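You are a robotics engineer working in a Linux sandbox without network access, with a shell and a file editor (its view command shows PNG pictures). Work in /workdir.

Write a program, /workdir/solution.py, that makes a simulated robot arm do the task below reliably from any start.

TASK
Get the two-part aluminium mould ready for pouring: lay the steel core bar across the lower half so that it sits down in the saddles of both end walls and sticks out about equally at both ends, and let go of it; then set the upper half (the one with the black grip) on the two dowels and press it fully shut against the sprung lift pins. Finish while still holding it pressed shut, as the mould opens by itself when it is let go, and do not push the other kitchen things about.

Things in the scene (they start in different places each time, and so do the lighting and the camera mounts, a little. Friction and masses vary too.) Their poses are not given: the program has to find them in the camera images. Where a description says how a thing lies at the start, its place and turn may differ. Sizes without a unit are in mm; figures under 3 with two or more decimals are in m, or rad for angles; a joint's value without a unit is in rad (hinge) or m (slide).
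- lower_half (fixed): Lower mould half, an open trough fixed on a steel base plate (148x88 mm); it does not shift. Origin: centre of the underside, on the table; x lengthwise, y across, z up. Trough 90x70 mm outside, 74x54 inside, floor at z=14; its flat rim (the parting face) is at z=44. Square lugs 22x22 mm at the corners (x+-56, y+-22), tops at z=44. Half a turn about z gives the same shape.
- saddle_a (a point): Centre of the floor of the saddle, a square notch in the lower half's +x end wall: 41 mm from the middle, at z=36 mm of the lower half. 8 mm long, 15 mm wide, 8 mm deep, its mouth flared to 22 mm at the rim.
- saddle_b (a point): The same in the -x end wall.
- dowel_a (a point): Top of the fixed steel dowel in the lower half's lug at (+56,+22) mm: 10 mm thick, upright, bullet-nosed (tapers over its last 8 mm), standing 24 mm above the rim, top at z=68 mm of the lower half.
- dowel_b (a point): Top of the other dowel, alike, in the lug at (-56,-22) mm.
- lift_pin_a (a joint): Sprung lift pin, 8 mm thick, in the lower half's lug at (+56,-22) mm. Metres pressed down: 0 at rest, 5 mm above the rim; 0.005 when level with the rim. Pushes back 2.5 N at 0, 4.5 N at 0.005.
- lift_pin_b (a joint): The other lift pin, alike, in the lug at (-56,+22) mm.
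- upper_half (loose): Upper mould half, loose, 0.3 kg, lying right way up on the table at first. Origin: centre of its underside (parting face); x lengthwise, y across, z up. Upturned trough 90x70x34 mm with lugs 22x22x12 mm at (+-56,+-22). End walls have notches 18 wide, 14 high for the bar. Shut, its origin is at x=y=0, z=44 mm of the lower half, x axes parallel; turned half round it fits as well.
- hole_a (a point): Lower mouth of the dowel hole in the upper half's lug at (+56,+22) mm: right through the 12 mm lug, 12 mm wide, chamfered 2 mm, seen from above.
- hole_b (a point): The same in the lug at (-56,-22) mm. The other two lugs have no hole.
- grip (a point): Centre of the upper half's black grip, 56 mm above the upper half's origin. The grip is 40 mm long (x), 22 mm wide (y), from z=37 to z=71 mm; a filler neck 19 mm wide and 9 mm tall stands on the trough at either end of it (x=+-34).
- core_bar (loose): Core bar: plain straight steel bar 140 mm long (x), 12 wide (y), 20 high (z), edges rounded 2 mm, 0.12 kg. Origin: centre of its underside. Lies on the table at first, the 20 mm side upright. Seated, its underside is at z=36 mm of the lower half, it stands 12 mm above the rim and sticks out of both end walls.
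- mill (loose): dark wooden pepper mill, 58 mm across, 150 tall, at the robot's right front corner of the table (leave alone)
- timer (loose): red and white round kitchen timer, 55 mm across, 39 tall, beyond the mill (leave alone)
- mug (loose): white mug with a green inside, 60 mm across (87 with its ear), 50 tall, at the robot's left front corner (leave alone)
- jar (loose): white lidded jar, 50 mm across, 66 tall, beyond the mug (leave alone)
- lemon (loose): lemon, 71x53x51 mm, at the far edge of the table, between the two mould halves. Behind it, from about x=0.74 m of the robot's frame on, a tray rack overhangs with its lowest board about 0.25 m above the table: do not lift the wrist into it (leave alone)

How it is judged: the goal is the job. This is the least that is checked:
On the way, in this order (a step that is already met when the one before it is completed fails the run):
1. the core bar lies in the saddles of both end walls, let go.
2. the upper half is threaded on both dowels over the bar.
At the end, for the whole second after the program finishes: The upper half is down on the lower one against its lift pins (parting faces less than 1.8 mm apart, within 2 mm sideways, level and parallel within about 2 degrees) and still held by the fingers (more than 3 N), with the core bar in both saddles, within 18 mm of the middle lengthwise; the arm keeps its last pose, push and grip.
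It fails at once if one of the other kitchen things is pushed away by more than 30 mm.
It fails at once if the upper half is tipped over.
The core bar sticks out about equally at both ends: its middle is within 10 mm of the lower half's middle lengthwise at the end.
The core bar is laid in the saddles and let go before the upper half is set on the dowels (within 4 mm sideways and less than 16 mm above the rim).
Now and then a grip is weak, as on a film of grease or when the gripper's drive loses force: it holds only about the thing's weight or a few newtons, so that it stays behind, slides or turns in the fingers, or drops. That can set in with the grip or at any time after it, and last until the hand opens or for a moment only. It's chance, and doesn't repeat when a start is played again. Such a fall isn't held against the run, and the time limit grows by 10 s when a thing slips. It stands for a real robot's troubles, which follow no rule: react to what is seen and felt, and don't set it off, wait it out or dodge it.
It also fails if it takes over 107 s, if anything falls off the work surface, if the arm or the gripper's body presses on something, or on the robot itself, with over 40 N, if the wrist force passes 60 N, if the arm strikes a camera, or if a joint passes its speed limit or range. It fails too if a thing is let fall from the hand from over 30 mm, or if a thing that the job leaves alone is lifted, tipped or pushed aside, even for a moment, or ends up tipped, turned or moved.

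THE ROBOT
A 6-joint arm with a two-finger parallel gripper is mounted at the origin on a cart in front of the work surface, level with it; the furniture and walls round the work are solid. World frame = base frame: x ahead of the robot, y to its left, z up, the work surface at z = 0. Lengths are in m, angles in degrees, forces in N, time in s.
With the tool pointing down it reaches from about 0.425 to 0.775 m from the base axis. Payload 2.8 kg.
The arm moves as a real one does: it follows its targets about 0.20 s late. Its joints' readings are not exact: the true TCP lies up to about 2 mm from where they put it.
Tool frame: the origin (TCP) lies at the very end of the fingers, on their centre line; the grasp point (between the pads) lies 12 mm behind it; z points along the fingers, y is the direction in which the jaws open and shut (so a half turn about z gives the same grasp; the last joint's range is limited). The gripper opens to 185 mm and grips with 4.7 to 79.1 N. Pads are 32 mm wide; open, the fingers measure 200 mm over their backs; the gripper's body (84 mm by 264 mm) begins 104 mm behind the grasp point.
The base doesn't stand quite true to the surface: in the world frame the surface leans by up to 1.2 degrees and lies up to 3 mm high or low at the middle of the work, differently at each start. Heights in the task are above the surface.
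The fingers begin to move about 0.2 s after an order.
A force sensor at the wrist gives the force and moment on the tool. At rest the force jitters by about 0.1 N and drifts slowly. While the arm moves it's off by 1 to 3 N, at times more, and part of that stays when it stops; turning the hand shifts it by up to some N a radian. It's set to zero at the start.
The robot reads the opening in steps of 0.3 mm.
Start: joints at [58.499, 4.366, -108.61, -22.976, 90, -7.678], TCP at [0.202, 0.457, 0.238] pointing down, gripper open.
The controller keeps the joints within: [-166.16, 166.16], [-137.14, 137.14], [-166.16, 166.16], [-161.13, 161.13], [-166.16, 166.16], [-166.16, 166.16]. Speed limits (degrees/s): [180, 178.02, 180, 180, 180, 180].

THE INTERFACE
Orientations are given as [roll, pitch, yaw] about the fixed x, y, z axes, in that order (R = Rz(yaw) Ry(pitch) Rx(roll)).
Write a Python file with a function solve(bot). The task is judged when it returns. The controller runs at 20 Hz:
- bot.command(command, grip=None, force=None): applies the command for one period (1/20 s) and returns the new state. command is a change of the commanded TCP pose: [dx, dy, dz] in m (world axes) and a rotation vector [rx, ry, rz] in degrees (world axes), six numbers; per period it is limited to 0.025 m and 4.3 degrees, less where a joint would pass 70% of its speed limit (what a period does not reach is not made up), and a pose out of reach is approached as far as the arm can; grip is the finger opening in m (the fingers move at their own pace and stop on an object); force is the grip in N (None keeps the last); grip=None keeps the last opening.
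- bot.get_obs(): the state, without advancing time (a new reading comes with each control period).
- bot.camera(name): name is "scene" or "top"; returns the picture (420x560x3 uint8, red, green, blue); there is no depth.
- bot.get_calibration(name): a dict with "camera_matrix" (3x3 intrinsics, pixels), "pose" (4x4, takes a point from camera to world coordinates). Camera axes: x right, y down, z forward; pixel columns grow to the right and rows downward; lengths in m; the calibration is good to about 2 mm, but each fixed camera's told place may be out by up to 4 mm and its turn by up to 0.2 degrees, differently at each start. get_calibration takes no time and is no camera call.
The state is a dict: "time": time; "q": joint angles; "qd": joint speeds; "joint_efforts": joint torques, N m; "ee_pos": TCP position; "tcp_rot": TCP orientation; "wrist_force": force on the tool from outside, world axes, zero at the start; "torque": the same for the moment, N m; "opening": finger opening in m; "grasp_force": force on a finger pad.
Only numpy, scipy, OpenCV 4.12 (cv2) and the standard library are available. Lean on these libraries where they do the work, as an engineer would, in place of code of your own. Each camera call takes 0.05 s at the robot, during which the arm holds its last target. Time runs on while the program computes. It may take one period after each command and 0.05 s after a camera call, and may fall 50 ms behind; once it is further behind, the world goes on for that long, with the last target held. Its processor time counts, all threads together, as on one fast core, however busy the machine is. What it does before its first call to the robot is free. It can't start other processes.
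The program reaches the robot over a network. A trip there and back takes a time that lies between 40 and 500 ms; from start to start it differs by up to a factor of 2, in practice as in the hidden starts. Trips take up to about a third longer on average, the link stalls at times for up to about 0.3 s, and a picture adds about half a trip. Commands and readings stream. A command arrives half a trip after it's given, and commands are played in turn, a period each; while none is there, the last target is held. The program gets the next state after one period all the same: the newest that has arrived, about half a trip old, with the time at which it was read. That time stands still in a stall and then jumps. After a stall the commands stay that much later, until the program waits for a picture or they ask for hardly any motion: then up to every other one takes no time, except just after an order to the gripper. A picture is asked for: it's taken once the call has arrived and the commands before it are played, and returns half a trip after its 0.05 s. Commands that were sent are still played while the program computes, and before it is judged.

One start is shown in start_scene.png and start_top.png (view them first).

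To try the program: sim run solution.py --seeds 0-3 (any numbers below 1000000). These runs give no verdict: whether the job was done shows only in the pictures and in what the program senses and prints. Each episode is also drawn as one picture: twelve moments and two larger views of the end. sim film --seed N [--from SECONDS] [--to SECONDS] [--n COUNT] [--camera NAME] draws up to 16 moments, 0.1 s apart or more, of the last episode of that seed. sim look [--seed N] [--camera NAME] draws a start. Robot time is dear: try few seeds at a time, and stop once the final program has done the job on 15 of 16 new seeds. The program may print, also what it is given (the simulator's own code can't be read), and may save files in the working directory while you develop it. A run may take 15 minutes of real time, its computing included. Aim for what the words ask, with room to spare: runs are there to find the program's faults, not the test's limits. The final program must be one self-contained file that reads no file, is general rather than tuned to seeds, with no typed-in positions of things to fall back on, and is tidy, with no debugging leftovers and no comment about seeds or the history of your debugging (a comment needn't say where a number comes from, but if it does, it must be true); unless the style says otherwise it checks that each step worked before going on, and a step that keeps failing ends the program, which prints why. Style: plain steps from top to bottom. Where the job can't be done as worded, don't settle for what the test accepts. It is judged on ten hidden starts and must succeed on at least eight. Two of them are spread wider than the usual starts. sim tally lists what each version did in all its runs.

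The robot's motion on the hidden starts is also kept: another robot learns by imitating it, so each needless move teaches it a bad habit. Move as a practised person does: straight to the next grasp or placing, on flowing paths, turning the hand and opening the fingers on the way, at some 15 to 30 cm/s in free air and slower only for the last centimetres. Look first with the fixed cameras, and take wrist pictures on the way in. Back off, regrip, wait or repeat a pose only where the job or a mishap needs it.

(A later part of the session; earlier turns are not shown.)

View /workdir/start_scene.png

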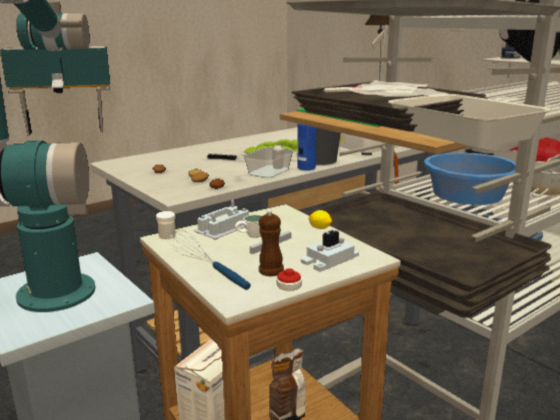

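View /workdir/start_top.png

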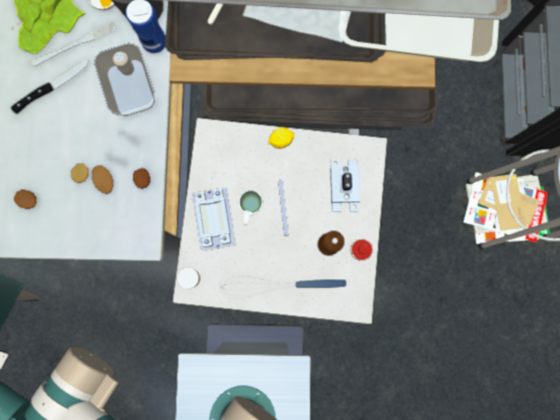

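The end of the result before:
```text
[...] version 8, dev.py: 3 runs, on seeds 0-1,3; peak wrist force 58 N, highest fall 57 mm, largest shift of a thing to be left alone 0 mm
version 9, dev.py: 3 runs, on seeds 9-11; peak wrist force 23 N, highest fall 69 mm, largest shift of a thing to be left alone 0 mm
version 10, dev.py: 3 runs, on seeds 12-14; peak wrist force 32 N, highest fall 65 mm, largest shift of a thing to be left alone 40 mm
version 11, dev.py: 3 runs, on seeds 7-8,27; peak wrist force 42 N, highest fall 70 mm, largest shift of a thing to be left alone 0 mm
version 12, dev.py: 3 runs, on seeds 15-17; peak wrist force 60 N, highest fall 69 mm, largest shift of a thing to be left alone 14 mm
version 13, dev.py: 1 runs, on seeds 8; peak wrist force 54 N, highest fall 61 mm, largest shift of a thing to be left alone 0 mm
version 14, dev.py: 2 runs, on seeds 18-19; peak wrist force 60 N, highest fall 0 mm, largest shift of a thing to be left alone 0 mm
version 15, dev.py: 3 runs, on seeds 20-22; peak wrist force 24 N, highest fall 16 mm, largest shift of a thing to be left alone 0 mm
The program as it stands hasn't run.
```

```bash
cd /workdir && sed -n 286,690p solution.py
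```

```bash
cd /workdir && ls logs | tail -60; ls -t logs | head
```

```text
    error = colours - np.median(colours, axis=0)
    for _ in range(6):
        oddness = np.abs(error[:, 2] - error[:, 0]) + np.abs(error.mean(axis=1))
        bare = oddness <= np.quantile(oddness, 0.65)
        weights = np.linalg.lstsq(samples[bare], colours[bare], rcond=None)[0]
        error = colours - samples @ weights
    return np.clip(terms @ weights, 30, 255).astype(np.float32)


def search(picture, evidence, plane, length, width):
    """Rough pose, in a plane, of a rectangle (mm) with evidence inside and none around it."""
    plan = picture.plan_view(evidence, plane)
    radius = int(np.hypot(length, width) * MM / CELL / 2) + 3
    x, y = np.meshgrid(*[np.arange(-radius, radius + 1) * CELL] * 2)
    found = []
    for yaw in range(-90, 90, 5):
        c, s = np.cos(np.radians(yaw)), np.sin(np.radians(yaw))
        outside = np.maximum(np.abs(c * x + s * y) - length * MM / 2,
                             np.abs(c * y - s * x) - width * MM / 2) / CELL
        kernel = np.clip(-2 * outside, -1, 1) * (outside < 3)
        score = cv2.filter2D(plan, -1, kernel / kernel[kernel > 0].sum(),
                             borderType=cv2.BORDER_CONSTANT)
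        _, peak, _, cell = cv2.minMaxLoc(score)
        found.append((peak, cell, yaw))
    _, cell, yaw = max(found)
    return plane @ pose(*(np.array(cell) - CELLS / 2) * CELL, yaw=yaw)


def draw(picture, shape, frame, corner, size):
    """How much of each pixel of a window the background and each kind of face cover."""
    fine = 4
    eye = apply(np.linalg.inv(frame), picture.eye)
    faces = []
    for prism in shape:
        paint, outline, z0, z1 = prism
        count = len(outline)
        pixels = (picture.project(apply(frame, vertices([prism]))) - corner + 0.5) * fine - 0.5
        pixels = np.round(pixels * 16).astype(np.int32)
        faces.append((z1, 1, (paint, "top"), pixels[count:]))
        for i in range(count if z1 > z0 else 0):
            j = (i + 1) % count
            dx, dy = outline[j] - outline[i]
            if dy * (eye[0] - outline[i, 0]) > dx * (eye[1] - outline[i, 1]):
                side = (np.sign(dx), np.sign(dy)) if count == 4 else "round"
                faces.append((z1, 0, (paint, side), pixels[[i, j, j + count, i + count]]))
    labels, kinds = np.zeros((size[1] * fine, size[0] * fine), np.uint8), {}
    for _, _, kind, pixels in sorted(faces, key=lambda face: face[:2]):
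        cv2.fillConvexPoly(labels, pixels, kinds.setdefault(kind, len(kinds) + 1), shift=4)
    layers = [cv2.resize(cv2.compare(labels, k, cv2.CMP_EQ), size, interpolation=cv2.INTER_AREA)
              for k in range(len(kinds) + 1)]
    return cv2.GaussianBlur(np.dstack(layers) / np.float32(255), (5, 5), 0.7)


def fit(picture, shape, frame, background, usable):
    """Slides and turns a shape in its own plane until its drawing matches the picture.

    Returns the pose and the match: the share of the picture's difference from the
    background that the shape explains.
    """
    pixels = picture.project(apply(frame, vertices(shape))).astype(int)
    corner, end = np.maximum(pixels.min(axis=0) - 7, 0), pixels.max(axis=0) + 8
    window = np.s_[corner[1]:end[1], corner[0]:end[0]]
    seen, behind, usable = picture.rgb[window], background[window], usable[window]
    size = seen.shape[1::-1]
    grid = np.dstack(np.meshgrid(np.arange(size[0]), np.arange(size[1]))) + corner
    middle = pose(z=vertices(shape)[:, 2].mean())
    trust = np.ones(usable.shape, np.float32)
    for _ in range(16):
        cover = draw(picture, shape, frame, corner, size)
        near = cv2.dilate((cover[..., 0] < 0.9).view(np.uint8), np.ones((5, 5), np.uint8))
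        used = usable & (near > 0)
        if used.sum() < 30:
            return frame, 0.0

        # The faces' colours, then how far to trust each pixel.
        rest = seen - cover[..., :1] * behind
        faces, weight = cover[used][:, 1:], trust[used][:, None]
        colours = np.linalg.solve(faces.T @ (weight * faces) + 0.01 * np.eye(faces.shape[1]),
                                  faces.T @ (weight * rest[used]) + 0.01 * behind.mean(axis=(0, 1)))
        error = rest - cover[..., 1:] @ colours
        square = (error ** 2).sum(axis=2)
        trust = 1 / (1 + square / (6 * np.median(square[used]) + 200))

        # One Gauss-Newton step, in mm and degrees.
        across, down = (slope[used][:, 1:] @ colours + slope[used][:, :1] * behind[used]
                        for slope in np.gradient(cover, axis=(1, 0)))
        points = picture.on_plane(frame @ middle, grid[used])
        flows = [picture.project(apply(frame @ middle @ nudge, points)) - grid[used]
                 for nudge in (pose(x=MM), pose(y=MM), pose(yaw=1))]
        jacobian = np.array([-(across * f[:, :1] + down * f[:, 1:]).ravel() for f in flows])
        weighted = jacobian * np.repeat(trust[used], 3)
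        step = np.linalg.solve(weighted @ jacobian.T + 50 * np.eye(3), weighted @ error[used].ravel())
        step = np.clip(step, -3, 3)
        frame = frame @ pose(step[0] * MM, step[1] * MM, yaw=step[2])
        if np.abs(step).max() < 0.05:
            break
    return frame, 1 - square[used].sum() / (((seen - behind)[used] ** 2).sum() + 1)


# ---------------------------------------------------------------- the workplace

class Workplace:
    """Where things are, as the top camera has it; `correction` turns that into arm poses."""

    def __init__(self, top, scene):
        corners = find_corners(top)
        self.table = find_table(top, corners, scene)
        self.up = self.table[:3, 2]
        self.inside = top.mask(corners, -2)
        self.surface = self.background = bare_surface(top, self.inside)
        self.correction = self.mould_correction = pose()
        self.lower = None
        self.survey(top)
        self.upper_home = self.upper

    def match_exposure(self, picture):
        """Scales a later top picture so that the bare table looks as it did in the first."""
        gains = (picture.rgb / self.background)[self.inside]
        picture.rgb /= np.median(gains[np.abs(gains - 1).max(axis=1) < 0.2], axis=0)
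        return picture

    def survey(self, picture):
        """Finds everything in a top picture that the arm is out of."""
        self.view = picture
        shade = cv2.GaussianBlur(picture.rgb, (3, 3), 0.6) / self.surface
        red, green, blue = cv2.split(shade)
        metal = np.clip((blue - (red + green) / 2) / 0.06, 0, 1) * (red > 0.6)
        brown = (red < 0.7) & (red - blue > 0.05) & (red > green) & self.inside
        black = (green < 0.5) & (np.abs(blue - red) < 0.1) & ~brown & self.inside

        self.mill = search(picture, brown, self.table @ pose(z=0.06), 56, 56) @ pose(z=-0.06)
        self.find_upper(metal, black)
        free = self.inside & ~picture.silhouette(UPPER, self.upper)
        if self.lower is None:
            self.find_lower(metal, free)
        if self.upper_lies == "on the table":
            change = np.clip(np.abs(picture.rgb - self.background).max(axis=2) / 10 - 0.7, 0, 1)
            self.find_bar(np.where(picture.silhouette(LOWER, self.lower), change, metal), free)

        things = (np.abs(shade - 1).max(axis=2) > 0.06) | (metal > 0.6)
        things = things & ~picture.silhouette(FALLEN_BAR, self.bar, 2) | ~self.inside
        things = cv2.morphologyEx(things.view(np.uint8), cv2.MORPH_OPEN, np.ones((3, 3), np.uint8))
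        bare = picture.plan_view(things, self.table) < 0.5
        self.gaps = cv2.distanceTransform(bare.view(np.uint8), cv2.DIST_L2, 5) * CELL

    def find_upper(self, metal, black):
        picture = self.view
        grip = search(picture, black, self.table @ pose(z=0.06), 40, 22) @ pose(z=-0.06)
        if self.lower is not None and lined_up(self.lower, grip, 0.11, 0.065, 91):
            height = PIN_TOP + 0.06
            grip = search(picture, black, self.table @ pose(z=height), 40, 22) @ pose(z=-0.06)
            threaded = self.lower @ pose(z=PIN_TOP)
            self.upper, self.upper_lies = grip, "askew"
            if lined_up(threaded, grip, 4 * MM, 4 * MM, 15):
                frame, match = fit(picture, UPPER, threaded, self.background, self.inside)
                if match > 0.85 and lined_up(threaded, frame, 2.5 * MM, 2.5 * MM, 2.5):
                    self.upper, self.upper_lies = threaded, "on the dowels"
            return
        around = picture.silhouette([peg("", 0, 0, 160, 0, 40)], grip) & self.inside
        rough = search(picture, np.maximum(metal, black) * around, self.table @ pose(z=0.03), 128, 68)
        rough = grip @ pose(yaw=heading(rough) - heading(grip))
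        self.upper, match = fit(picture, UPPER, rough, self.background, self.inside)
        self.upper_lies = "on the table"
        if match < (0.6 if self.lower is None else 0.88):
            flanks = [picture.silhouette([block("", 0, 24 * s, 40, 8, 34, 34)], grip, 0) for s in ENDS]
            if self.lower is None or min(metal[flank].mean() for flank in flanks) < 0.5:
                raise Failure("the upper half is not to be seen the right way up")
            self.upper, self.upper_lies = grip, "askew"

    def find_lower(self, metal, free):
        picture = self.view
        rough = search(picture, metal * free, self.table @ pose(z=0.01), 148, 88)
        self.lower, match = fit(picture, LOWER, rough @ pose(z=-0.01), self.surface, free)
        if match < 0.5:
            raise Failure("the lower half is not to be seen")
        empty_mould = picture.silhouette(LOWER, self.lower)[..., None]
        self.background = np.where(empty_mould, picture.rgb, self.surface)

    def find_bar(self, evidence, free):
        picture = self.view
        if self.bar_is_seated(picture, free):
            self.bar, self.bar_lies = self.lower @ pose(z=SADDLE), "in the saddles"
            return
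        rough = search(picture, evidence * free, self.table @ pose(z=0.01), 140, 16)
        along = apply(relative(self.lower, rough), lattice(np.linspace(-60, 60, 7), [0], [0]))
        over_mould = np.all(np.abs(along[:, :2]) < [0.067, 0.038], axis=1)
        height = RIM - 4 * MM if over_mould[3] else RIM / 4 if over_mould.any() else 0
        rough = search(picture, evidence * free, self.table @ pose(z=height + 0.01), 140, 16)
        self.fit_bar(picture, rough @ pose(z=-0.01), free)
        if height:
            self.bar_lies = "askew"

    def fit_bar(self, picture, rough, usable):
        (upright, match), (fallen, fallen_match) = (
            fit(picture, shape, rough, self.background, usable) for shape in (BAR, FALLEN_BAR))
        if fallen_match > match + 0.08:
            self.bar, self.bar_lies = fallen, "on its side"
        else:
            self.bar, self.bar_lies = upright, "upright"
        if max(match, fallen_match) < 0.2:
            self.bar_lies = "out of sight"

    def bar_is_seated(self, picture, usable):
        seat = self.lower @ pose(z=SADDLE)
        frame, match = fit(picture, BAR, seat, self.background, usable)
        _, fallen_match = fit(picture, FALLEN_BAR, frame @ pose(z=6 * MM), self.background, usable)
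        return match > max(0.4, fallen_match) and lined_up(seat, frame, 7 * MM, 3.5 * MM, 4)

    def sight_hand(self, picture, hand, bearing):
        """Renews the correction from where the hand shows. Returns the pixels it leaves free."""
        link = pose(*hand[:3, 3], yaw=bearing)
        link[:2, 3] += 0.28 * hand[:2, 2]
        usable = ~(picture.silhouette(WRIST_LINK, link, 2) | picture.silhouette(WRIST_JOINT, link, 2))
        seen, match = fit(picture, HAND, hand, self.view.rgb, usable)
        upright = hand[2, 2] > np.cos(np.radians(MAX_TILT + 3))
        if upright and match > 0.9 and lined_up(hand, seen, 15 * MM, 15 * MM, 1.5):
            self.correction = pose(*(hand - seen)[:2, 3])
        return usable & ~picture.silhouette(HAND + [block("arm", -15, 0, 90, 50, 0, 130)], seen, 2)

    def height(self, frame):
        return relative(self.table, frame)[2, 3]

    def raised(self, frame, distance):
        return pose(*self.up * distance) @ frame

    def gap(self, x, y):
        """Distance from a point of the table to its edge or to any thing but the bar."""
        column, row = np.clip(np.round(np.array([x, y]) / CELL + CELLS / 2), 0, CELLS - 1)
        return self.gaps[row.astype(int), column.astype(int)]

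    def room(self, points, among_clutter=False):
        """Distance that points have to spare from mill, rack and dowels, beyond a safe margin."""
        x, y, z = apply(np.linalg.inv(self.correction @ self.table), points).T
        mill_x, mill_y = relative(self.table, self.mill)[:2, 3]
        spare = [np.maximum(np.hypot(x - mill_x, y - mill_y) - MILL_RADIUS - 15 * MM,
                            z - MILL_TOP - 6 * MM),
                 RACK_X - 12 * MM - points[:, 0]]
        for s in ENDS:
            dowel = apply(relative(self.table, self.lower), [56 * s * MM, 22 * s * MM, DOWEL_TOP])
            spare.append(np.maximum(np.hypot(x - dowel[0], y - dowel[1]) - 15 * MM, z - dowel[2]))
        if among_clutter:
            spare.append(np.maximum(self.gap(x, y) - 6 * MM, z - CLUTTER_TOP - 3 * MM))
        return np.min(spare)

    def choose_grasp(self, part, destination, height, opening, slides, among_clutter=False):
        """The plainest hand pose, in the part's frame, that has room at both ends of a carry."""
        options = sorted(((slide, lean) for slide in slides for lean in range(-MAX_TILT, MAX_TILT + 1, 5)),
                         key=lambda option: abs(option[0]) / 2 + abs(option[1]))
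        grasps = [pose(slide * MM, 0, height + abs(lean) * 0.2 * MM, pitch=lean)
                  for slide, lean in options]
        rooms = []
        for grasp in grasps:
            rooms.append(min(self.room(arm_points(part @ grasp, opening), among_clutter),
                             self.room(arm_points(destination @ grasp, opening))))
            if rooms[-1] >= 0:
                return grasp
        rooms = np.array(rooms)
        return grasps[np.argmax(rooms > rooms.max() - 2 * MM)]

    def route(self, start, goal, height, opening, load=np.empty((0, 3))):
        """Waypoints for crossing from over start to over goal, round the base, above the mill."""
        first = self.raised(start, max(0, height - self.height(start)))
        last = self.raised(goal, max(0, height - self.height(goal)))
        line = np.linspace(to_vector(first, first), to_vector(last, first), 16)
        radius = np.hypot(line[:, 0], line[:, 1])
        arch = np.sin(np.linspace(0, np.pi, 16))
        bulge = max(0, *((min(REACH[0], radius[0], radius[-1]) - radius)[1:-1] / arch[1:-1]))
        line[:, :2] *= (1 + bulge * arch / radius)[:, None]
        hands = [from_vector(vector, first) for vector in line]

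        points = np.vstack([np.vstack([arm_points(hand, opening), apply(hand, load)])
                            for hand in hands])
        x, y, z = apply(np.linalg.inv(self.correction @ self.mill), points).T
        lowest = z[np.hypot(x, y) < MILL_RADIUS + 20 * MM].min(initial=np.inf)
        extra = max(0, MILL_TOP + 15 * MM - lowest)
        return [self.raised(hand, extra) for hand in hands[::3 if bulge else 15]]


# ---------------------------------------------------------------- the arm

class Arm:
    """Streams hand poses to the robot and watches what the fingers hold."""

    def __init__(self, bot):
        self.bot = bot
        self.states = [bot.get_obs()]
        self.target = self.hand
        self.opening, self.force = self.state["opening"], BAR_FORCE
        self.held_width = None

    @property
    def state(self):
        return self.states[-1]

    @property
    def hand(self):
        return pose(*self.state["ee_pos"], *self.state["tcp_rot"]) @ pose(roll=180)

    def step(self, target):
        turn = Rotation.from_matrix(target[:3, :3] @ self.target[:3, :3].T).as_rotvec(degrees=True)
        command = np.r_[(target - self.target)[:3, 3], turn]
        self.states.append(self.bot.command(command, grip=self.opening, force=self.force))
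        self.target = target
        if self.held_width and self.state["opening"] < self.held_width - 5 * MM:
            self.held_width = None
            raise Mishap("the part slipped out of the fingers")

    def hold(self, seconds):
        for _ in range(round(seconds / PERIOD)):
            self.step(self.target)

    def look(self):
        picture = Picture(self.bot, "top")
        self.states.append(self.bot.get_obs())
        return picture

    def move(self, waypoints, end_speed=0.0, rounding=25 * MM, on_the_way=None):
        """One flowing move with rounded corners; the fingers go to `on_the_way` once clear."""
        origin = self.target
        nodes = [to_vector(frame, origin) for frame in [origin, *waypoints]]
        u = np.linspace(0, 1, 20)[:, None]
        path = [nodes[0]]
        for before, corner, after in zip(nodes, nodes[1:], nodes[2:]):
            a, b = (corner + (n - corner) * min(0.5, rounding / (np.linalg.norm(n - corner) + 1e-9))
                    for n in (before, after))
            path.append((1 - u) ** 2 * a + 2 * u * (1 - u) * corner + u ** 2 * b)
        path = np.vstack([*path, nodes[-1]])
        arc = np.r_[0, np.cumsum(np.linalg.norm(np.diff(path, axis=0), axis=1) + 1e-9)]
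        along, ds = np.linspace(0, arc[-1], 300, retstep=True)
        path = np.column_stack([np.interp(along, arc, column) for column in path.T])
        bend = np.linalg.norm(np.gradient(np.gradient(path, ds, axis=0), ds, axis=0), axis=1)
        limit = np.minimum(SPEED ** 2, 1.5 * ACCELERATION / (bend + 1e-6))
        limit[[0, -1]] = 0, end_speed ** 2
        speed = np.sqrt((limit + 2 * ACCELERATION * np.abs(along - along[:, None])).min(axis=1))
        times = np.r_[0, np.cumsum(2 * ds / (speed[1:] + speed[:-1]))]
        for t in np.linspace(0, times[-1], int(times[-1] / PERIOD) + 2)[1:]:
            if on_the_way and self.target[2, 3] > waypoints[0][2, 3] - 12 * MM:
                self.opening = on_the_way
            self.step(from_vector(np.array([np.interp(t, times, c) for c in path.T]), origin))

    def feel_down(self, goal, up, landing=np.inf, press=TOUCH_FORCE, depth=8 * MM, lead=8.5 * MM):
        """Lowers the hand to a pose, and up to `depth` past it, until it bears on something.

        Below the `landing` height the first touch will do; above it the hand pushes on until
        it rests with at least `press` N. Readings come late, so the target never runs far
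        (`lead`) ahead of the hand, and the arm's own give bounds the force.
        Returns the hand's height above the pose and how far it has sunk since it touched.
        """
        zero = np.median([state["wrist_force"] for state in self.states[-5:]], axis=0)
        level = start = up @ (self.target - goal)[:3, 3]
        aside = (self.target - goal)[:3, 3] - level * up
        outwards = np.r_[goal[:2, 3], 0] / np.hypot(*goal[:2, 3])
        preload, touched, solid = 2.0 * MM, None, False
        readings, levels = [], []
        for _ in range(round(15 / PERIOD)):
            now, height = self.state["time"], up @ (self.state["ee_pos"] - goal[:3, 3])
            if height > start + 2 * MM:
                zero += 0.2 * (self.state["wrist_force"] - zero)
            force = self.state["wrist_force"] - zero
            bearing = up @ force
            if bearing < TOUCH_FORCE / 2:
                touched = None
            elif bearing > TOUCH_FORCE and touched is None:
                touched = height
            solid = bearing > (PIN_FORCE if solid else PIN_FORCE + 3)

            readings.append((now, height, bearing))
            levels.append(level)
            _, old_height, old_bearing = max([r for r in readings if r[0] < now - 0.25],
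                                             default=(0, np.inf, 0))
            at_rest = abs(height - old_height) < 0.2 * MM and abs(bearing - old_bearing) < 2
            settled = at_rest and np.ptp(levels[-12:]) < 0.4 * MM
            if height < -depth or (bearing > press and (height < landing or settled)):
                return height, 0.0 if touched is None else touched - height

            if solid:
                if at_rest:
                    preload += 0.15 * MM * (np.clip(bearing, press + 4, press + 16) - bearing) * PERIOD
                level += np.clip(height - preload - level, -10 * MM * PERIOD, 20 * MM * PERIOD)
            else:
                if touched is None:
                    floor = height - min(lead, max(height + MM, 4 * MM))
                    floor = min(floor, max(start - lead, 0))
                else:
                    floor = min(height - min(lead, 3.6 * MM), max(touched - 7 * MM, level))
                top_speed = np.interp(level, [2 * MM, 8 * MM], [10 * MM, 18 * MM])
                speed = np.clip((level - floor) / 0.1, 0 if touched is None else -top_speed, top_speed)
                level -= speed * PERIOD
                sideways = force - bearing * up
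                push = np.linalg.norm(sideways)
                if push > 2:
                    aside = aside + sideways / push * min(0.3 * (push - 2), 4) * MM * PERIOD

            # The wrist gives outwards under load; the target moves inwards to make up for it.
            inwards = -outwards * 0.12 * MM * np.clip(bearing, 0, PIN_FORCE + 3)
            self.step(pose(*(aside + inwards + level * up)) @ goal)
        raise Failure("the hand does not come to rest on anything")

    def ease_off(self, keep=0.0):
        """Brings the target back to `keep` below the hand, which takes the push off."""
        self.step(pose(*(self.hand - self.target)[:3, 3] - [0, 0, keep]) @ self.target)


# ---------------------------------------------------------------- handling
```

```text
a000.pkl
a001.pkl
b002.pkl
b003.pkl
b004.pkl
b005.pkl
b006.pkl
b007.pkl
c005.pkl
c006.pkl
c007.pkl
c008.pkl
d000.pkl
d001.pkl
d002.pkl
d003.pkl
e009.pkl
e010.pkl
e011.pkl
e012.pkl
e013.pkl
e014.pkl
f007.pkl
f008.pkl
f015.pkl
f016.pkl
f017.pkl
f027.pkl
g008.pkl
g018.pkl
g019.pkl
g020.pkl
g021.pkl
g022.pkl
g021.pkl
g020.pkl
g022.pkl
g018.pkl
g019.pkl
g008.pkl
f017.pkl
f015.pkl
f016.pkl
f027.pkl
```

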